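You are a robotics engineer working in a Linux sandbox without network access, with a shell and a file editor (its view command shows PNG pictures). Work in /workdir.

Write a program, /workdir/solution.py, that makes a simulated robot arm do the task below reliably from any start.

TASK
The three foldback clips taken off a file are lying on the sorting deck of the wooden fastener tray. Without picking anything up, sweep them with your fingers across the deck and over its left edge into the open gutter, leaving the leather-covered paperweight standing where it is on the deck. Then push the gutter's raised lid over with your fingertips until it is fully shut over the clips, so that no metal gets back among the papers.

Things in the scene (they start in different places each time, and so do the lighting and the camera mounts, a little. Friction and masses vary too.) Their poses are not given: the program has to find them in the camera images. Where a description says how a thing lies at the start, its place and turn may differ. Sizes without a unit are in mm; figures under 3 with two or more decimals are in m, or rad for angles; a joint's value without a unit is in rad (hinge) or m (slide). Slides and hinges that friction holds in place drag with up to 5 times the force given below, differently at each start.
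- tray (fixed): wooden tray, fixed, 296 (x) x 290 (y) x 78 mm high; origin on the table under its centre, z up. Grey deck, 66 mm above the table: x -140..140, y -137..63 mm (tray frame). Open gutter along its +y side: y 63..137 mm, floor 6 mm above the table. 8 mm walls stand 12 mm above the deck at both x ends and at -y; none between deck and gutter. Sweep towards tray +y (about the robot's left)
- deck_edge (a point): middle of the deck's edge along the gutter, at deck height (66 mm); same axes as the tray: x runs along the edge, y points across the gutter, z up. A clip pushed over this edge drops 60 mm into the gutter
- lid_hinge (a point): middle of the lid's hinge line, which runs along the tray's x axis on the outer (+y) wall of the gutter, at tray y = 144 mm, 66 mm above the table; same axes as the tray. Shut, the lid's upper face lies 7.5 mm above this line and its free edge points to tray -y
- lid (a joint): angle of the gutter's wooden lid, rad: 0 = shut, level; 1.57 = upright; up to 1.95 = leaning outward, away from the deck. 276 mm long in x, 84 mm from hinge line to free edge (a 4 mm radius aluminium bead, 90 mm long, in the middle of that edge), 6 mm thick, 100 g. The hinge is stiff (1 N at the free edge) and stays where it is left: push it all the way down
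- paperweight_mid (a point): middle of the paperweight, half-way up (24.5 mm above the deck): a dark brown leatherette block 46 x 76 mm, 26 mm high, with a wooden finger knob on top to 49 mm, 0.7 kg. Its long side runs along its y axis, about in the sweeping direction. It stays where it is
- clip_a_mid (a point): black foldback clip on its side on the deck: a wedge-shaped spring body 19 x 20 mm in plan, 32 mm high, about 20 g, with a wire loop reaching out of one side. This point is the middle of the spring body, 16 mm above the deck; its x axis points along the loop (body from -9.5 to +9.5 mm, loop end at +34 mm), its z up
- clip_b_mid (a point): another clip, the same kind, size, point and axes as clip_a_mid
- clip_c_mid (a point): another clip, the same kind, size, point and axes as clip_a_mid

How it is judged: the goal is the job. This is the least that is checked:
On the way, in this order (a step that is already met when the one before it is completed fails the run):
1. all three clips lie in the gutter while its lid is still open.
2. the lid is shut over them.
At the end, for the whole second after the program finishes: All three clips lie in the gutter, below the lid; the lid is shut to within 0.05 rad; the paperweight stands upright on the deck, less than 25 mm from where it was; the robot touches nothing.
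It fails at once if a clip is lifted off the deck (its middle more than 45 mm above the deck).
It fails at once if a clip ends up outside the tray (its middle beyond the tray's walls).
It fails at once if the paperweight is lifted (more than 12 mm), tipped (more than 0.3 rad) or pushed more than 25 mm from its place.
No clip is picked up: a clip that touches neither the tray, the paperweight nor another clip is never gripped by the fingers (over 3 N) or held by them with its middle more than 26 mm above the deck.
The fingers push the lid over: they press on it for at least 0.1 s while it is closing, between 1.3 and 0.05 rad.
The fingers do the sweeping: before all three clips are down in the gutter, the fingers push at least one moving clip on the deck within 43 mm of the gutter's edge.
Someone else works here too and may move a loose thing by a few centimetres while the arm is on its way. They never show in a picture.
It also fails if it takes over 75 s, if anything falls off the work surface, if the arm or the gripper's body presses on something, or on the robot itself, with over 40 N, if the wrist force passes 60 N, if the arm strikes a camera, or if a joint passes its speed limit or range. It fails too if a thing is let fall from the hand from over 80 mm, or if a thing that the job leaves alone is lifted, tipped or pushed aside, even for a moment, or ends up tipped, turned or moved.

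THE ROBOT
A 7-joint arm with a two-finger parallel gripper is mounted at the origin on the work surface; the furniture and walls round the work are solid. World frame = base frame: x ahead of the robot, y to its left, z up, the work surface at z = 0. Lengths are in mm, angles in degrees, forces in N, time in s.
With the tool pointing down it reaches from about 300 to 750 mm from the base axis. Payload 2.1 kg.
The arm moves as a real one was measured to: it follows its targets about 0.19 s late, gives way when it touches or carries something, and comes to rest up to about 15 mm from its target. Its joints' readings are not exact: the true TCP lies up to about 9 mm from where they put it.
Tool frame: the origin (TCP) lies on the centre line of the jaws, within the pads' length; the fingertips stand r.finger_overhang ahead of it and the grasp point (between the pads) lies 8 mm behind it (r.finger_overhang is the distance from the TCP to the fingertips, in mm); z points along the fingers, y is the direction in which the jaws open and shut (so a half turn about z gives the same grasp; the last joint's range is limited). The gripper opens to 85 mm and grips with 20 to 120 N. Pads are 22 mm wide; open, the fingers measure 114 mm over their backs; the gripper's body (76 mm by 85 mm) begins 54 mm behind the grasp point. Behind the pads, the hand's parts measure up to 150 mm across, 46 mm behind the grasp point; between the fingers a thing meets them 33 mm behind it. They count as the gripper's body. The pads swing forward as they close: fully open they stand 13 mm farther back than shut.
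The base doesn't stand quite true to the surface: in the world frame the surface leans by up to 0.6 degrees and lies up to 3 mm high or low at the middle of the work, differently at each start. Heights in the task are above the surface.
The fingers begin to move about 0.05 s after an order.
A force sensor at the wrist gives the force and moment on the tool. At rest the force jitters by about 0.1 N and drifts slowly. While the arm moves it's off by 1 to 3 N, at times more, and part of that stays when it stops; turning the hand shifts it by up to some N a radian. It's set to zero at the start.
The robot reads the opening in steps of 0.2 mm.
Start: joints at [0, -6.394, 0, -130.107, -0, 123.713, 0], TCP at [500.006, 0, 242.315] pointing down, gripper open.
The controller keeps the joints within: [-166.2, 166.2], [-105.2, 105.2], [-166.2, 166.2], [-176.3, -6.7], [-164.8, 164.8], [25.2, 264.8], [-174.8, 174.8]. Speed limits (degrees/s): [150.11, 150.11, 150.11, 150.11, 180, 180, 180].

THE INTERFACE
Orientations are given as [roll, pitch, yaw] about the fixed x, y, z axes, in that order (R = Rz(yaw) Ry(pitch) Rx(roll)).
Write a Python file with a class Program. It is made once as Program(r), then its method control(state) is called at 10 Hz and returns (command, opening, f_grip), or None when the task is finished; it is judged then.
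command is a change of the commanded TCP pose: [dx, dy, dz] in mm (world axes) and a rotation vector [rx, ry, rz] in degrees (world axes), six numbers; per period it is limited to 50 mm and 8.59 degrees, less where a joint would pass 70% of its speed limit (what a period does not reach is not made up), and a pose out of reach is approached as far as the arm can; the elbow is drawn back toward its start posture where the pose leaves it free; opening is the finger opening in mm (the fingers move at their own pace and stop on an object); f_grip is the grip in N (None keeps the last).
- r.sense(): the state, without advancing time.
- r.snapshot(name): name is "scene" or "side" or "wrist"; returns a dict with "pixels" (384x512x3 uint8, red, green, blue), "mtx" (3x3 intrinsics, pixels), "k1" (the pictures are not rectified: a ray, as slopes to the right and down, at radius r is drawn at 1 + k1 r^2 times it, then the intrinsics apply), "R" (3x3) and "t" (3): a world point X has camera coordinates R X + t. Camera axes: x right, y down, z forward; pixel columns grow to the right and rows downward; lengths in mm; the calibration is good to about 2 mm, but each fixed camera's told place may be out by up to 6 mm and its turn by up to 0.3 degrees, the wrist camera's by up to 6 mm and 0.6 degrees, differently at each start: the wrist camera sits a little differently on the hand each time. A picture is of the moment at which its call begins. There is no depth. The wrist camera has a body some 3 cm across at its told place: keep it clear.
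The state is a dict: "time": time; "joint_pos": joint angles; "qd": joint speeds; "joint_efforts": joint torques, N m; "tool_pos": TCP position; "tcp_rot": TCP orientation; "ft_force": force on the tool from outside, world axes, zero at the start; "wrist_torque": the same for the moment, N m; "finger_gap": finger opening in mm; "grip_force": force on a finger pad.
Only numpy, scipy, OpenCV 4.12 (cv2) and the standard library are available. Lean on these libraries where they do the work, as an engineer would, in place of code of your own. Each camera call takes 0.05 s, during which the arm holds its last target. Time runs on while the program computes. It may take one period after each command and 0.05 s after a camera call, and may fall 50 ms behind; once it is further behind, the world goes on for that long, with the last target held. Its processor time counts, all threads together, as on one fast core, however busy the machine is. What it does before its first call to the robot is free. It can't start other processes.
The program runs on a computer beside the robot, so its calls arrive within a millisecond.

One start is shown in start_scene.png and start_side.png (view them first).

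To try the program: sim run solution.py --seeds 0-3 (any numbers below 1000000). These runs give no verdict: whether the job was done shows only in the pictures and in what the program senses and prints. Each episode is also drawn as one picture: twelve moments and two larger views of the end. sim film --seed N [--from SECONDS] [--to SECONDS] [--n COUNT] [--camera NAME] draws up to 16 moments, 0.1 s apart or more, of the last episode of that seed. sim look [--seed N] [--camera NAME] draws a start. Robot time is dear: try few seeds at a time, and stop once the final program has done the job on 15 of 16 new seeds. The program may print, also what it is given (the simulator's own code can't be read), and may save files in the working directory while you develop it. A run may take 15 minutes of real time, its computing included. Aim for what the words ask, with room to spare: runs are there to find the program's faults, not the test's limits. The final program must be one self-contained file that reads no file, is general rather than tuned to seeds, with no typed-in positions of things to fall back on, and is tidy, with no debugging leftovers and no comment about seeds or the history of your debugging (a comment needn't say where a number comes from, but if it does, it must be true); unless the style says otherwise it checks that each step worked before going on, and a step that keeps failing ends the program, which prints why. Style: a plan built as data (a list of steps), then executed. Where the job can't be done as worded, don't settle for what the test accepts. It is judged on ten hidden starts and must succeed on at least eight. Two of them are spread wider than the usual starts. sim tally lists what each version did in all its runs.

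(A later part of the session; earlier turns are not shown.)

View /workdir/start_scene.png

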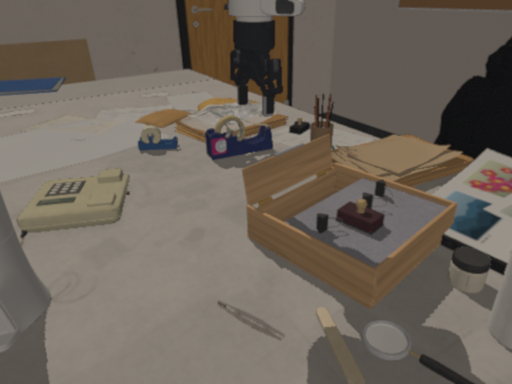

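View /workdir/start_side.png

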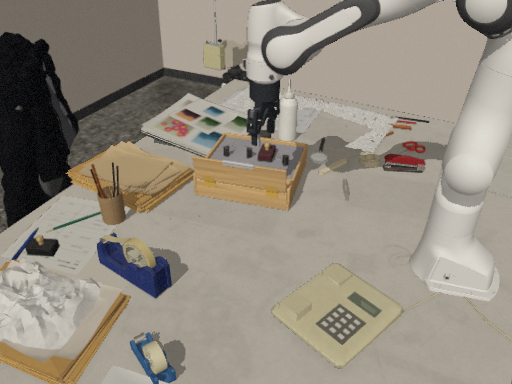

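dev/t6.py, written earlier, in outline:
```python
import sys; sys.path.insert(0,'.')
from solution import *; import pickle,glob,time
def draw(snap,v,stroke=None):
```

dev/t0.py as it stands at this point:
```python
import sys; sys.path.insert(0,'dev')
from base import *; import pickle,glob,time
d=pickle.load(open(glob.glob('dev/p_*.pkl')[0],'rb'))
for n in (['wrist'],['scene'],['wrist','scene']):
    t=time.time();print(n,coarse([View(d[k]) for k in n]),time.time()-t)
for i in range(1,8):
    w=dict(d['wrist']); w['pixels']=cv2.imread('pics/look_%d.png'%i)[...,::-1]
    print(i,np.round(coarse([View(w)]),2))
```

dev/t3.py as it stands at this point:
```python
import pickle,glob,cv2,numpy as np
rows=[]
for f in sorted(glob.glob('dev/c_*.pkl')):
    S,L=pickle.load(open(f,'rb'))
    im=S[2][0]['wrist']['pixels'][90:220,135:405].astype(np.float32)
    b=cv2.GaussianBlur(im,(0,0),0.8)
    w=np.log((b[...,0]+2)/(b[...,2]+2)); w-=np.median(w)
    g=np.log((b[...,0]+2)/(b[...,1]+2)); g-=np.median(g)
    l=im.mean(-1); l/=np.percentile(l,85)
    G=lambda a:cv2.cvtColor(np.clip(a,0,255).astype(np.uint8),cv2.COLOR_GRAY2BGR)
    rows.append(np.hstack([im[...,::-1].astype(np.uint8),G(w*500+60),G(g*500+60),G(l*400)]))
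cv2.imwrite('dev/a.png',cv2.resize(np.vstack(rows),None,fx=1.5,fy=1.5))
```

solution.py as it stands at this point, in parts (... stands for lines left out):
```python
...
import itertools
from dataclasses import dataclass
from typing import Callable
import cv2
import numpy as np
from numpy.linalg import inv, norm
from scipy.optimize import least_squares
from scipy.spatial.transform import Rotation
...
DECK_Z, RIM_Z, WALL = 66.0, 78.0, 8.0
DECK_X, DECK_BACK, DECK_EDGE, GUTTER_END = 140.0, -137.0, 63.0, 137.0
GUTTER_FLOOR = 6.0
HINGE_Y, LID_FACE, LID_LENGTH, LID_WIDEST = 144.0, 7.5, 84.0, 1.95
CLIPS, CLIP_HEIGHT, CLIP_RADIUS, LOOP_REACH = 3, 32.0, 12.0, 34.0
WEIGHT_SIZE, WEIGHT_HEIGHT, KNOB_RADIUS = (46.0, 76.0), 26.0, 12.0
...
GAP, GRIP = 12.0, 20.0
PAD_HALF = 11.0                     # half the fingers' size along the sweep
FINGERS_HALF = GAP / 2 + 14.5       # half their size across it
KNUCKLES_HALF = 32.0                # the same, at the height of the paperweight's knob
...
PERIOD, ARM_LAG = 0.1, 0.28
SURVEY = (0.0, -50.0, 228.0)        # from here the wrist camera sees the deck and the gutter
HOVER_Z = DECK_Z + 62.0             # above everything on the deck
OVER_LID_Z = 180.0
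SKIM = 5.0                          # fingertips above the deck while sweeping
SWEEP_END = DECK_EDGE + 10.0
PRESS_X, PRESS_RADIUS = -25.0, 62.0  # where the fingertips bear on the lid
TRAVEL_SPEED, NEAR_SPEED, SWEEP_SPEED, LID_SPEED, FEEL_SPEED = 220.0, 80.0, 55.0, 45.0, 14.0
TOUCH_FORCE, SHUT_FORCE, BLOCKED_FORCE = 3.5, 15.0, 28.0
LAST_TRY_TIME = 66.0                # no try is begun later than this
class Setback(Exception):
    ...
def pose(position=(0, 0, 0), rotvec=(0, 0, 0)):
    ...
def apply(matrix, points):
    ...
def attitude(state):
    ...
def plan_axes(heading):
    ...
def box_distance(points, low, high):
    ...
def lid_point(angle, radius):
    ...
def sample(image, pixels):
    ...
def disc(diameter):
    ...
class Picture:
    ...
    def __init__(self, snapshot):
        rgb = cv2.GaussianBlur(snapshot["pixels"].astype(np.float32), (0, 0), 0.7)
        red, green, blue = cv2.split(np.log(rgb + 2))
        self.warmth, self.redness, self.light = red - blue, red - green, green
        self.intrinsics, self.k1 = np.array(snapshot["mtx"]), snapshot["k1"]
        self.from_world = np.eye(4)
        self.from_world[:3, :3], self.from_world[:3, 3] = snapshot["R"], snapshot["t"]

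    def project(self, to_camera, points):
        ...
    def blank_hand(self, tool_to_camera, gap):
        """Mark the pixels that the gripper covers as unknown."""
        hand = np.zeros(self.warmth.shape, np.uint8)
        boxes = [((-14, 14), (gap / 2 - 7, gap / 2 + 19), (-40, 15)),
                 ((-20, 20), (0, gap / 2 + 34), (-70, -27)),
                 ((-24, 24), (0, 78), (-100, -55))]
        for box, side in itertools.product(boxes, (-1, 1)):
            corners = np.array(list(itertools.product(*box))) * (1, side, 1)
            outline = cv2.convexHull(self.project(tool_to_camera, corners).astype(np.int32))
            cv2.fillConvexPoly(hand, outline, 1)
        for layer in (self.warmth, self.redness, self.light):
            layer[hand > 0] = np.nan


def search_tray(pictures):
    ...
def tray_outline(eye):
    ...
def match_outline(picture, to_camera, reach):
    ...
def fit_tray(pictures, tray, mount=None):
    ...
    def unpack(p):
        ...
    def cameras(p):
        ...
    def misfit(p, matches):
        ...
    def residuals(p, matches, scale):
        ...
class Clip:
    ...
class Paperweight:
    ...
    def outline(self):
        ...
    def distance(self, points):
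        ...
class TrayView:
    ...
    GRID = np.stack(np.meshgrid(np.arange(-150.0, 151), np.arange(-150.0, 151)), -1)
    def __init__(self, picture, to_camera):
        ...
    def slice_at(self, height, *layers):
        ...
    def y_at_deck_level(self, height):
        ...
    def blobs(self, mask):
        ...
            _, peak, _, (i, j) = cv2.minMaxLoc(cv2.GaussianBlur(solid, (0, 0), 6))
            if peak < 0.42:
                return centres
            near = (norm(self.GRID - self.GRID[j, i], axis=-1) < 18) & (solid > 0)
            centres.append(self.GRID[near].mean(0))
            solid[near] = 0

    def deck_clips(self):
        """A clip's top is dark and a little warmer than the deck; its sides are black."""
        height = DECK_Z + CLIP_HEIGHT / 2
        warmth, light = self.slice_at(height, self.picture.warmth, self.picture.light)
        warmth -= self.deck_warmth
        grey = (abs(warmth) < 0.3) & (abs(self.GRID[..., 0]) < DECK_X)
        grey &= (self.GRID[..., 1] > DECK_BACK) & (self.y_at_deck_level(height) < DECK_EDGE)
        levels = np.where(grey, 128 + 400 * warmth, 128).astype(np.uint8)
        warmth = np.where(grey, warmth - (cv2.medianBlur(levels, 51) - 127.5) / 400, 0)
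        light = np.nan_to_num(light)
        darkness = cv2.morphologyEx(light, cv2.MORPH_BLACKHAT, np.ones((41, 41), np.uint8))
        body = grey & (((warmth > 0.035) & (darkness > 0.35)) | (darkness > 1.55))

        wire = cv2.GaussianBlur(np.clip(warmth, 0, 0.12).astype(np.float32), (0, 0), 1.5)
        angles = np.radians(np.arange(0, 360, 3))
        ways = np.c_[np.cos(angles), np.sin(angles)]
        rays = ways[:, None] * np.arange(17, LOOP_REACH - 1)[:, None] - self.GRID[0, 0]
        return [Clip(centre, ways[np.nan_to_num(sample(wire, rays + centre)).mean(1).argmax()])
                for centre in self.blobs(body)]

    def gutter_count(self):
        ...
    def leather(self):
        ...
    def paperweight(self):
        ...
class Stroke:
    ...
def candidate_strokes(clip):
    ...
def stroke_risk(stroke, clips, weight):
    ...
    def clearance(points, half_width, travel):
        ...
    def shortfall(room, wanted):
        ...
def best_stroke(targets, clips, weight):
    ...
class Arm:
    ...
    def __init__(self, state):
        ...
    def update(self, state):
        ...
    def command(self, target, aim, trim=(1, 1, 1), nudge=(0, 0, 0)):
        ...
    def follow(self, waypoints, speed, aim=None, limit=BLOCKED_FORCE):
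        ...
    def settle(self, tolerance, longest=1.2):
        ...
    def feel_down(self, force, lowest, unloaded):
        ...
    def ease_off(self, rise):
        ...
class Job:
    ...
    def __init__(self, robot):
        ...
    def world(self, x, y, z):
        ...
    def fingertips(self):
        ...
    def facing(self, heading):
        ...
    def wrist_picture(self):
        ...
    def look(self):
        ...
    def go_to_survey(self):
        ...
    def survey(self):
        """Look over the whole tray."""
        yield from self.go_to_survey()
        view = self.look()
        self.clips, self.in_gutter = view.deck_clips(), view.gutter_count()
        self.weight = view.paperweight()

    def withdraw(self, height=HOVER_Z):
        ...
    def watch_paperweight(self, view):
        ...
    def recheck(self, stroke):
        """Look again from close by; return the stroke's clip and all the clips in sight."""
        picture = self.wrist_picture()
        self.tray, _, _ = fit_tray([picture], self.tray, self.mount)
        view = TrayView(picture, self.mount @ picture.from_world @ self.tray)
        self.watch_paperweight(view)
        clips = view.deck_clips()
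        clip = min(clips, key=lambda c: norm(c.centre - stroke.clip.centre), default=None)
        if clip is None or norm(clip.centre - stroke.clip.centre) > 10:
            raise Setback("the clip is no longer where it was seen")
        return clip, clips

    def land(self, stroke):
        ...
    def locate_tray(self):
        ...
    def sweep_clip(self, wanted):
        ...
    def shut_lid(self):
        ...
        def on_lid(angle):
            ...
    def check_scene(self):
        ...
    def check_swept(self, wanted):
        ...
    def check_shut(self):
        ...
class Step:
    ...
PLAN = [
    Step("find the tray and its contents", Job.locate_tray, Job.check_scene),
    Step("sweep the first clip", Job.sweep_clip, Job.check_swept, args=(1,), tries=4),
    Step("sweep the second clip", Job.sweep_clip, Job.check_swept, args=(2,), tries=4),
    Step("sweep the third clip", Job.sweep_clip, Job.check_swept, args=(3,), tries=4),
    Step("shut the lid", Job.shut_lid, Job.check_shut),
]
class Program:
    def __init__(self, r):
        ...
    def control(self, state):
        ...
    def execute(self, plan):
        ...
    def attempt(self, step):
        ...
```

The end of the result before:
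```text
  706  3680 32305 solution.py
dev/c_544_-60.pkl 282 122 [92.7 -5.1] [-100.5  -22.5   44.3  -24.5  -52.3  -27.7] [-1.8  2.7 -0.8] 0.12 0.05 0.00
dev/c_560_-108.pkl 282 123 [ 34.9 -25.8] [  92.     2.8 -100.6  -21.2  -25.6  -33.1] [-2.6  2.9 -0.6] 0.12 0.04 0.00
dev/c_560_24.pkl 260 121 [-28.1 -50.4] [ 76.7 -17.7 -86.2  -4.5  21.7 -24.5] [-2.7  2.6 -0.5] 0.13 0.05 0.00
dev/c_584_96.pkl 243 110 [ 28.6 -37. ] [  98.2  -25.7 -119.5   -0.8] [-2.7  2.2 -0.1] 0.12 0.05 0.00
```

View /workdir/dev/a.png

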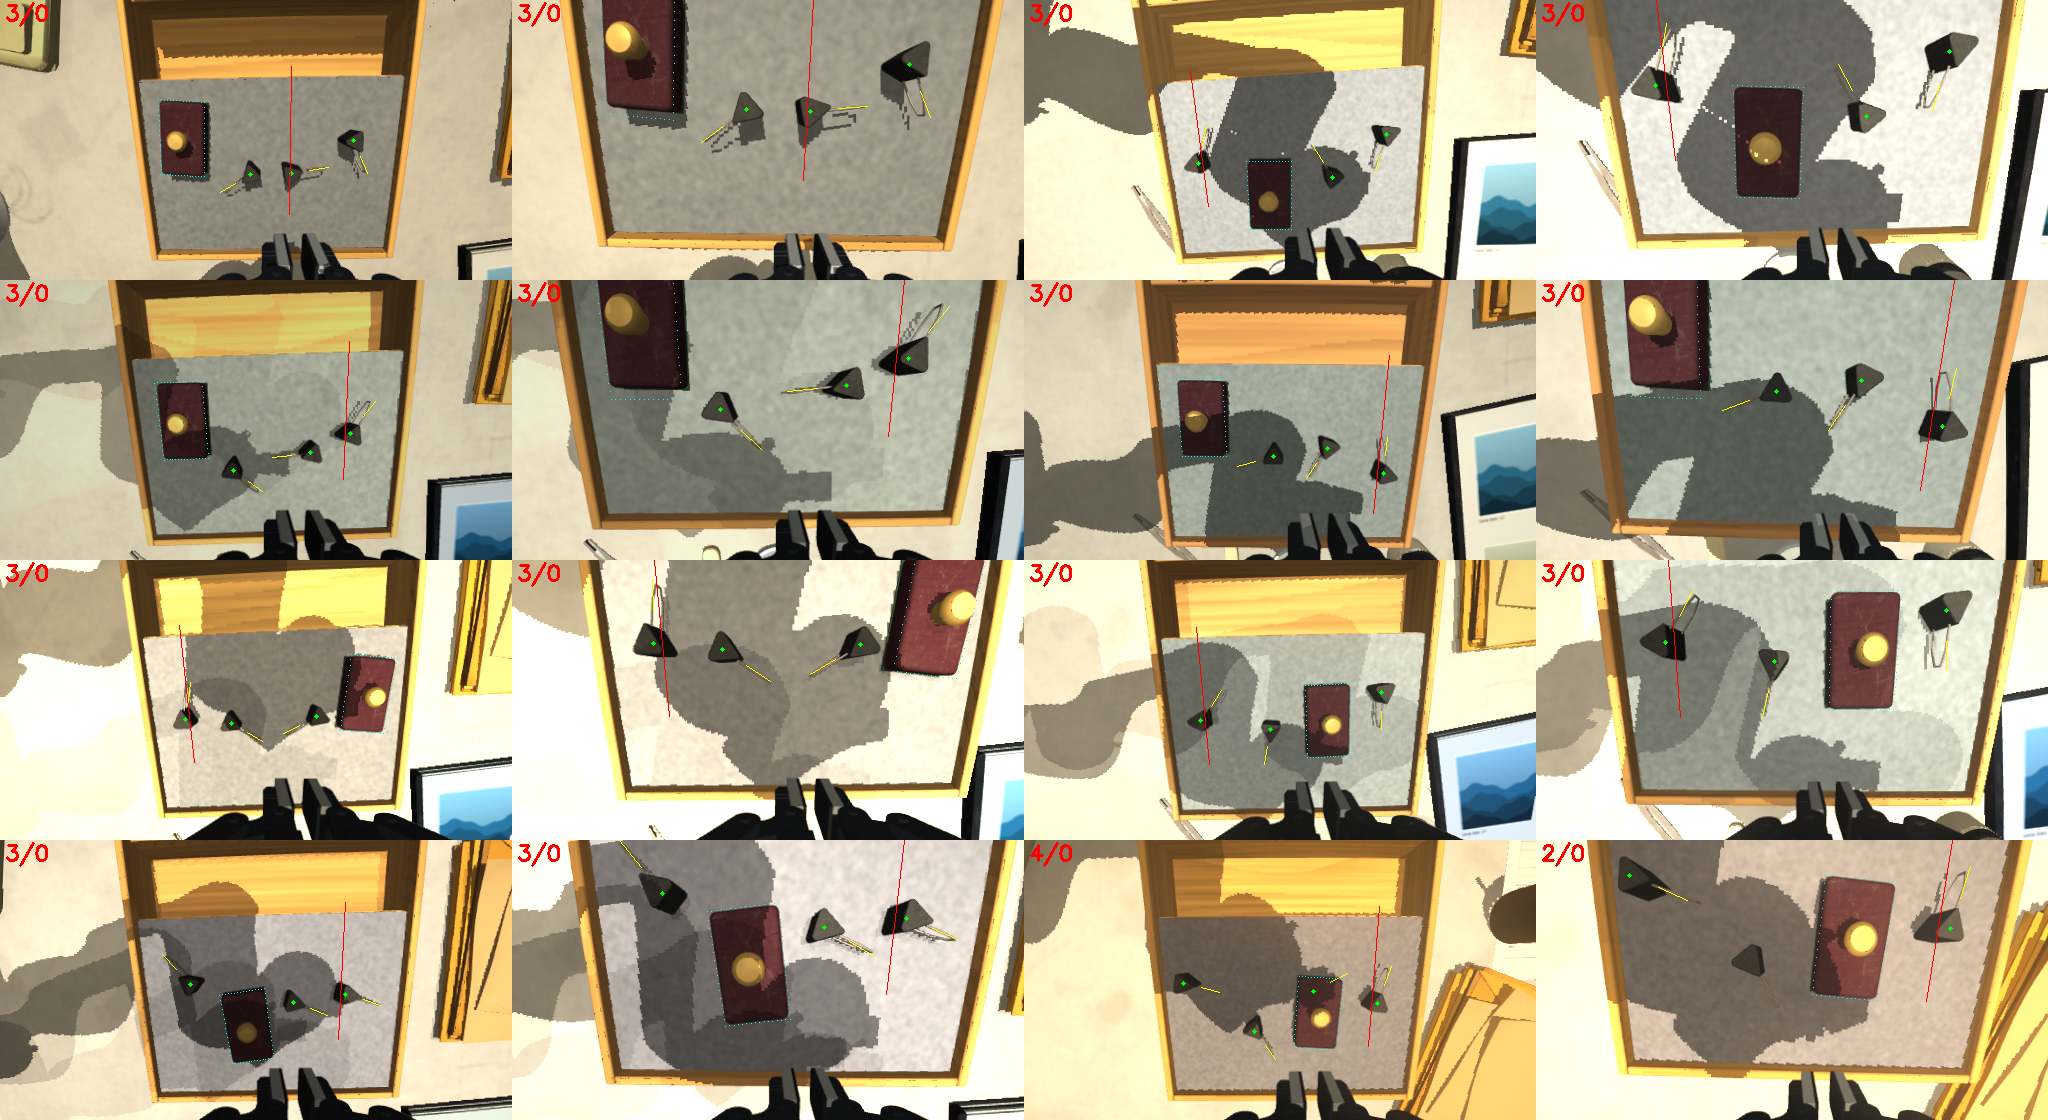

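```bash
cd /workdir; mkdir -p dev/w; time for s in $(seq 100 159); do p=$(sim look --seed $s --camera wrist | awk '{print $2}'); mv $p dev/w/$s.png; done
cat > dev/t7.py <<'E'
import sys; sys.path[:0]=['.','dev']
from t6 import *
d=pickle.load(open(glob.glob('dev/p_*.pkl')[0],'rb')); st=d['state']
A=[]
for f in sorted(glob.glob('dev/w/*.png')):
    s=dict(d['wrist']); s['pixels']=cv2.imread(f)[...,::-1]; p=Picture(s)
    p.blank_hand(p.from_world@pose(st['tool_pos'],attitude(st).as_rotvec()),85)
    tr=search_tray([p]); tr,m,n=fit_tray([p],tr); v=TrayView(p,m@p.from_world@tr)
    im=draw(s,v); cv2.putText(im,f[6:9]+' %d'%n,(100,20),0,.7,(255,0,0),2); A.append(im[:330])
    print(f,tr[:2,3],np.degrees(np.arctan2(tr[1,0],tr[0,0])).round(),n,np.ravel([c.centre for c in v.deck_clips()]))
for i in range(3): sheet(A[i*20:i*20+20],'dev/s%d.png'%i)
E
python3 dev/t7.py
python3 - <<'E'
import pickle,numpy as np
S,L=pickle.load(open('/workdir/dev/c_584_96.pkl','rb'))
im=S[3][0]['wrist']['pixels'].astype(float)
for n,(x,y) in dict(top=(211,121),sh=(180,121),sh2=(211,150),lit=(211,215),lit2=(400,180),top2=(416,90),side2=(392,93),grip=(300,340),grip2=(100,370),grip3=(480,350)).items(): print(n,im[y-2:y+3,x-2:x+3].mean((0,1)),im[y-2:y+3,x-2:x+3].std((0,1)).round(1))
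E
```

View /workdir/dev/s0.png

```text
the paperweight is not to be seen on the deck
dev/w/100.png [ 598.3 -128.6] -11.0 113 [-100.9    3.1  -50.3  -31.9  -51.5  -73.1]
the paperweight is not to be seen on the deck
dev/w/101.png [574.   28.9] 2.0 101 [-38.2 -55.3 -81.9  -2.8]
dev/w/102.png [554.6  84.7] -4.0 105 [-78.6 -12.7]
there is no room for the fingers to reach a clip
dev/w/103.png [ 582.7 -128.8] 8.0 107 [-100.8   20.1  -77.3   21.4]
the paperweight is not to be seen on the deck
dev/w/104.png [576.6  74.7] -8.0 99 [-108.1    6.5  -35.3  -25.7]
the paperweight is not to be seen on the deck
dev/w/105.png [600.8  72. ] 1.0 86 [-105.   -20.8  -43.6  -48. ]
the paperweight is not to be seen on the deck
dev/w/106.png [541.2  -8.6] -1.0 116 [-70.9 -19.6 -30.2 -47.7]
dev/w/107.png [ 578.5 -135.3] 6.0 111 [-106.2  -11.5]
dev/w/108.png [483.5 -88.7] -4.0 145 [  13.6   54.2  -15.   -56.8   34.2  -62.2 -125.    57.5]
dev/w/109.png [479.8  21.3] -4.0 136 [ 34.2 -55.8  80.2 -34.6 -34.2 -49.8]
dev/w/110.png [582.1  46.9] 0.0 92 [-109.9    4.7]
the paperweight is not to be seen on the deck
dev/w/111.png [537.3  -7.4] 4.0 115 [-75.5 -25.1 -13.9 -57.6]
dev/w/112.png [586.4  33.6] -11.0 95 [-37.5 -29.1]
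the paperweight is not to be seen on the deck
dev/w/113.png [ 594.1 -183.2] 3.0 102 [-103.2   -2.4  -29.1  -63.7]
the paperweight is not to be seen on the deck
dev/w/114.png [553. -64.] 5.0 114 [-11.1 -71.3 -86.2  13.3]
the paperweight is not to be seen on the deck
dev/w/115.png [ 602.  -103.5] 7.0 100 [-112.8  -15.5]
the paperweight is not to be seen on the deck
dev/w/116.png [533.  -40.3] 10.0 115 [ -25.8  -37.5 -103.9    8.6]
dev/w/117.png [487.8  12.2] -3.0 135 [ 72.2  -8.3  19.8 -33.9 -34.5 -64.7]
the paperweight is not to be seen on the deck
dev/w/118.png [599.9 -18.1] -7.0 100 [-106.4  -19.7]
the paperweight is not to be seen on the deck
dev/w/119.png [ 601.  -113.1] -9.0 109 [-75.7 -12.8]
dev/w/120.png [ 515.5 -234.2] 3.0 78 [ 84.8 -44.6  17.9 -42.7 -94.3  10.2]
dev/w/121.png [514.6 -75.6] 2.0 130 [-47.6 -62.   23.3 -44.5]
the paperweight is not to be seen on the deck
dev/w/122.png [ 570.7 -133.6] -7.0 119 [-38.3 -30.  -78.4   4.7]
dev/w/123.png [ 569.2 -222.3] -7.0 74 [-109.    -2.8  -39.   -39.6]
the paperweight is not to be seen on the deck
dev/w/124.png [553.5  89. ] 6.0 103 [-41.6 -45.3 -98.8  -1.7]
the paperweight is not to be seen on the deck
dev/w/125.png [598.9  27.4] -8.0 92 [-83.4  -1.4]
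the paperweight is not to be seen on the deck
dev/w/126.png [578.8 -25.1] 11.0 99 [-81.6 -15.3]
dev/w/127.png [ 495.2 -182.7] 9.0 100 [-23.6 -74.2 -94.1  11.5]
dev/w/128.png [529.5 -35.5] -3.0 122 [-21.1 -41.1]
dev/w/129.png [ 532.3 -124.6] 9.0 121 [-32.7 -79.2]
dev/w/130.png [549.5 -67.2] -2.0 118 [-11.7 -70.1]
the paperweight is not to be seen on the deck
dev/w/131.png [553.4 -17.7] -8.0 116 [-16.3 -49.  -82.4   9.1]
dev/w/132.png [533.  -14.5] 8.0 113 [-72.6  -0.6]
dev/w/133.png [508.8  18.3] 1.0 123 [ 45.8 -44.8 -41.  -36.9]
dev/w/134.png [578.7  28.8] 6.0 99 [ -45.9  -30.   -49.9  -62.9  -21.4  -28.7 -108.8    1.   -52.8  -84.8]
the paperweight is not to be seen on the deck
dev/w/135.png [583.9  -3.2] 11.0 98 [-95.2  -0.6 -35.  -32.1]
the paperweight is not to be seen on the deck
dev/w/136.png [554.9 -88. ] -3.0 121 [-47.9 -44.6 -90.8   9.3   7.8 -55.4]
dev/w/137.png [ 505.1 -142.9] 2.0 133 [ -47.6  -42.3 -106.1    0.6]
the paperweight is not to be seen on the deck
dev/w/138.png [509.7 -74.5] 10.0 126 [-50.  -41.7 -77.4   6.6]
dev/w/139.png [590.7  74.8] -10.0 92 [-80.2  -1.2]
dev/w/140.png [502.3  83.4] -6.0 121 [ 26.2 -25.4 -80.6  -5.1]
the paperweight is not to be seen on the deck
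dev/w/141.png [533.6  66.9] -7.0 111 [  22.6  -29.8  -17.5  -29.2 -105.8   -8.2]
dev/w/142.png [ 508.7 -188.6] 10.0 94 [-25.3 -40.8 -97.9  18.2  39.4  -3.3]
dev/w/143.png [508.7  80.8] 4.0 116 [-76.7   6.4 -18.3 -71.6]
dev/w/144.png [ 507.9 -157.4] -10.0 149 [ 30.4 -58.7 -83.9 -28.9]
the paperweight is not to be seen on the deck
dev/w/145.png [557.6  -9.3] -7.0 113 [-25.1 -50.  -99.   -7.6]
dev/w/146.png [546.2 -69.8] -4.0 123 [-87.9  -0.4]
the paperweight is not to be seen on the deck
dev/w/147.png [609.6 111.2] 2.0 91 [-86.2 -24.1]
dev/w/148.png [528.6 -30.4] 4.0 117 [-97.4  24.4]
dev/w/149.png [559.1 -77.4] 5.0 113 [-79.2 -10.2]
dev/w/150.png [558. 118.] -4.0 116 [-95.4 -10.3]
the paperweight is not to be seen on the deck
dev/w/151.png [ 567.5 -145.7] 4.0 116 [-82.6   1.2 -15.1 -70.9]
dev/w/152.png [546.6  -2.4] 0.0 113 [-83.1  -7.9  15.  -20.9]
the paperweight is not to be seen on the deck
dev/w/153.png [529.6 -16.5] 8.0 116 [-31.6 -81.3 -94.8  -7.3]
dev/w/154.png [556.3  17.4] -7.0 113 [-79.1  -1.2]
dev/w/155.png [510.8 -54.9] 3.0 127 [-18.  -61.7]
dev/w/156.png [ 526.8 -202.6] -10.0 90 [  22.7  -50.4 -101.6  -15.2]
dev/w/157.png [590.9 121.4] -7.0 104 [-23.6 -58.7]
the paperweight is not to be seen on the deck
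dev/w/158.png [596.7 -65. ] 2.0 102 [-72.9   8. ]
dev/w/159.png [455.1 -77.3] -5.0 101 [-21.4 -57.7  73.9 -18.4  30.9 -10.7]
top [46.88 42.36 35.52] [0.9 0.8 0.9]
sh [86.12 77.16 67.84] [1.5 1.2 1.2]
sh2 [89.44 80.12 70.72] [0.8 0.7 0.7]
lit [90.6  80.92 70.32] [1.  0.9 0.5]
lit2 [175.2  157.36 137.52] [2.8 2.8 2.6]
top2 [90.04 79.12 64.12] [1.6 1.3 1.2]
side2 [49.96 43.64 37.2 ] [1.1 1.1 0.9]
grip [18.08 18.52 18.4 ] [0.6 0.6 0.6]
grip2 [17.36 18.04 18.  ] [1.1 1.  0.9]
grip3 [42.48 39.04 34.04] [1.  0.9 0.9]

real	2m22.026s
user	0m1.708s
sys	0m0.555s
```

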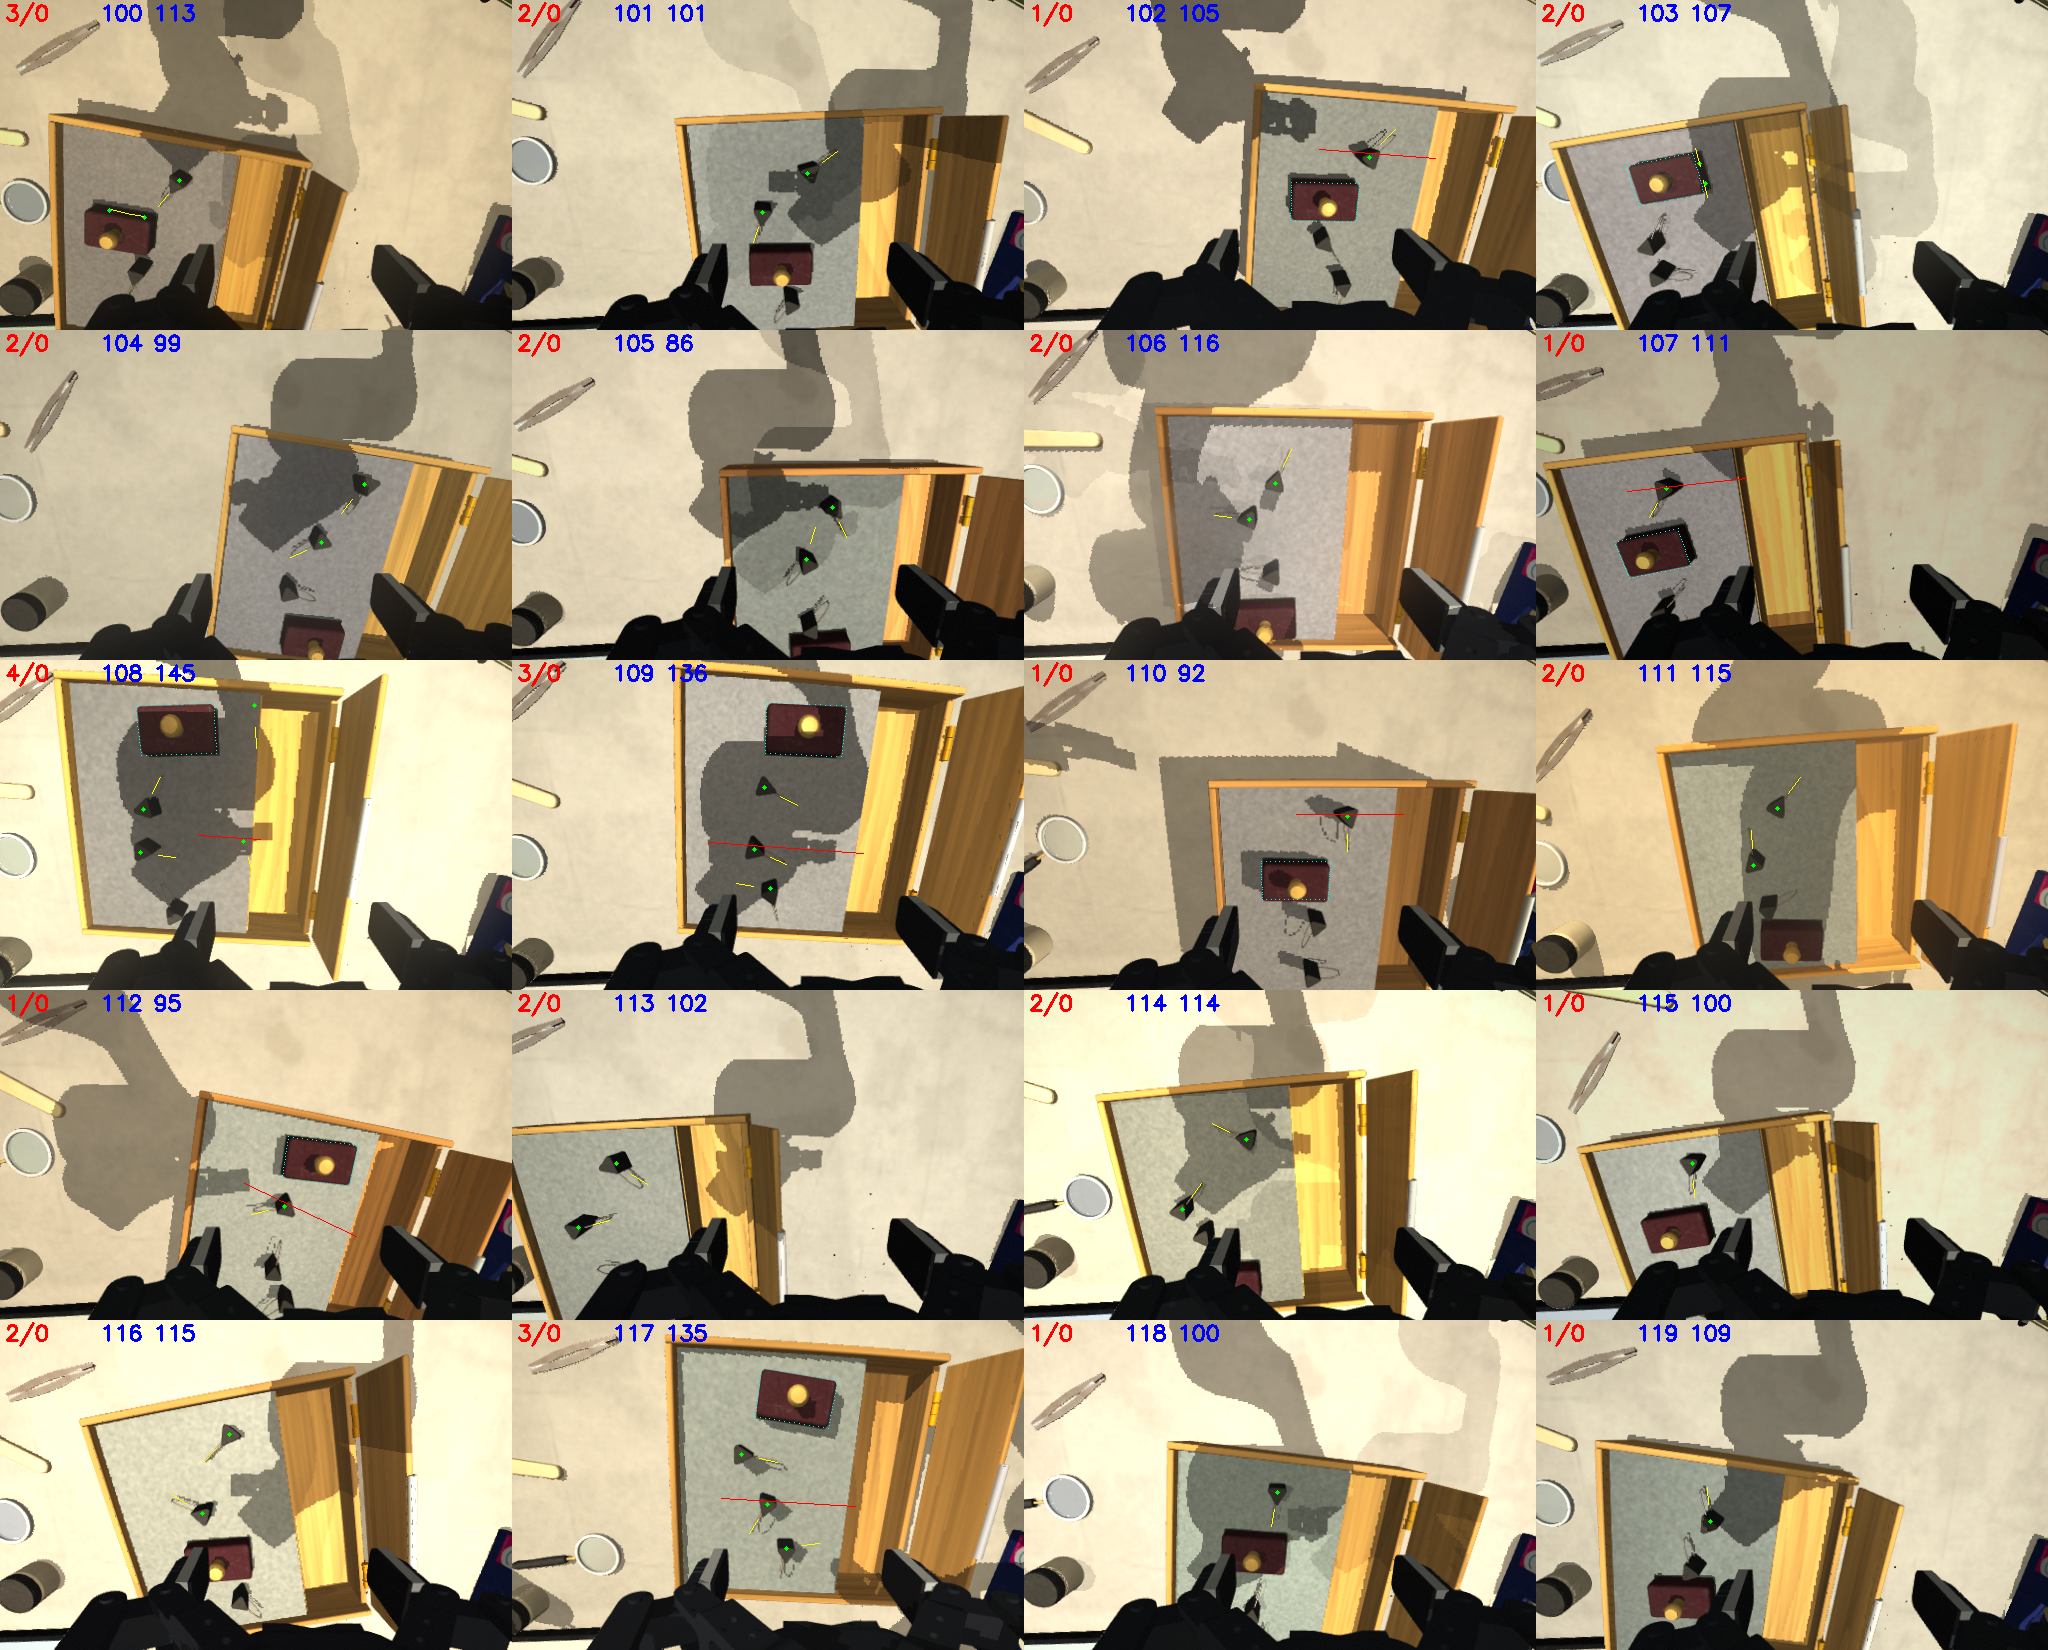

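```bash
cd /workdir; python3 - <<'E'
s=open('solution.py').read()
s=s.replace("""        red, green, blue = cv2.split(np.log(rgb + 2))
""","""        glare = 0.8 * np.percentile(rgb[::4, ::4], 4, axis=(0, 1)).astype(np.float32)
        red, green, blue = cv2.split(np.log(np.maximum(rgb - glare, 0) + 3))
""")
s=s.replace("((-20, 20), (0, gap / 2 + 34), (-70, -27))","((-18, 18), (gap / 2 - 7, gap / 2 + 34), (-70, -29))").replace("((-24, 24), (0, 78), (-100, -55))","((-20, 20), (0, 78), (-100, -58))")
a=s.index("    def deck_clips(self):"); b=s.index("        wire = cv2.Gauss")
s=s[:a]+'''    def covered_by(self, weight, height):
        """The cells of a slice whose line of sight meets the paperweight."""
        mask = np.zeros(self.deck.shape, np.uint8)
        outlines = [self.eye[:2] + (weight.outline() - self.eye[:2])
                    * (self.eye[2] - height) / (self.eye[2] - z)
                    for z in (DECK_Z, DECK_Z + WEIGHT_HEIGHT)]
        cells = np.round(np.vstack(outlines) - self.GRID[0, 0]).astype(np.int32)
        return cv2.dilate(cv2.fillConvexPoly(mask, cv2.convexHull(cells), 1), disc(5)) > 0

    def deck_clips(self, weight):
        """A clip's top is dark and a little warmer than the deck; its sides are black."""
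        height = DECK_Z + CLIP_HEIGHT / 2
        warmth, light = self.slice_at(height, self.picture.warmth, self.picture.light)
        warmth -= self.deck_warmth
        grey = (warmth < 0.35) & ~self.covered_by(weight, height)
        grey &= (abs(self.GRID[..., 0]) < DECK_X) & (self.GRID[..., 1] > DECK_BACK)
        grey &= self.y_at_deck_level(height) < DECK_EDGE - 1
        levels = np.where(grey, np.clip(128 + 300 * warmth, 0, 255), 128).astype(np.uint8)
        warmth = np.where(grey, warmth - (cv2.medianBlur(levels, 51) - 127.5) / 300, 0)
        window = np.ones((37, 37), np.uint8)
        brightest = cv2.dilate(np.where(cv2.erode(grey.astype(np.uint8), disc(5)), light, 0), window)
        darkness = cv2.erode(np.where(grey, brightest, np.inf), window) - light
        body = grey & (((warmth > 0.04) & (darkness > 0.4)) | (darkness > 1.7))
        self.dbg = warmth, darkness, body

'''+s[b:]
s=s.replace("""        self.clips, self.in_gutter = view.deck_clips(), view.gutter_count()
        self.weight = view.paperweight()
""","""        self.weight = view.paperweight()
        self.clips, self.in_gutter = view.deck_clips(self.weight), view.gutter_count()
""").replace("clips = view.deck_clips()","clips = view.deck_clips(self.weight)")
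open('solution.py','w').write(s)
E
cat > dev/t8.py <<'E'
import sys; sys.path[:0]=['.','dev']
from solution import *; import pickle,glob
from t6 import sheet
np.set_printoptions(suppress=True,precision=2,linewidth=200)
def views():
  for f in sorted(glob.glob('dev/c_*.pkl')):
    S,L=pickle.load(open(f,'rb'))
    P=[Picture(S[i][0]['wrist']) for i in (0,2,3)]; st=S[0][1]
    ttc=P[0].from_world@pose(st['tool_pos'],attitude(st).as_rotvec())
    for p,g in zip(P,(85,10,10)): p.blank_hand(ttc,g)
    tr=search_tray([P[0],Picture(S[0][0]['scene'])]); tr,m,n=fit_tray(P[:2],tr)
    v=TrayView(P[1],m@P[1].from_world@tr); w=v.paperweight(); yield f[6:],v,w,S[2][0]['wrist']['pixels']
    tr2,_,n2=fit_tray(P[2:],tr,m); yield f[6:],TrayView(P[2],m@P[2].from_world@tr2),w,S[3][0]['wrist']['pixels']
  d=pickle.load(open(glob.glob('dev/p_*.pkl')[0],'rb')); st=d['state']
  for f in sorted(glob.glob('dev/w/*.png')):
    s=dict(d['wrist']); s['pixels']=cv2.imread(f)[...,::-1]; p=Picture(s)
    p.blank_hand(p.from_world@pose(st['tool_pos'],attitude(st).as_rotvec()),85)
    tr=search_tray([p]); tr,m,n=fit_tray([p],tr); v=TrayView(p,m@p.from_world@tr)
    try: w=v.paperweight()
    except Setback: w=Paperweight(np.array([130.,140]),0)
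    yield f[6:9],v,w,s['pixels']
def tile(n,v,w,px):
    cl=v.deck_clips(w); im=np.nan_to_num(v.slice_at(82,px[...,::-1].astype(np.float32))[0]*1.3).clip(0,255).astype(np.uint8)
    im[np.isnan(v.slice_at(82,v.picture.light)[0])]=(80,0,0)
    im[v.dbg[2],2]=200
    for c in cl:
        q=lambda p:tuple((p+150).round().astype(int)); cv2.circle(im,q(c.centre),16,(0,255,0)); cv2.line(im,q(c.centre+20*c.loop),q(c.centre+40*c.loop),(0,255,255))
    im=im[::-1].copy(); cv2.putText(im,'%s %d/%d'%(n[:8],len(cl),v.gutter_count()),(5,75),0,.6,(0,0,255),2)
    return im
if __name__=='__main__':
    A=[tile(*x)[55:] for x in views()]
    sheet(A[:42],'dev/s0.png',7); sheet(A[42:],'dev/s1.png',7)
E
python3 dev/t8.py
```

View /workdir/dev/s0.png

View /workdir/dev/s1.png

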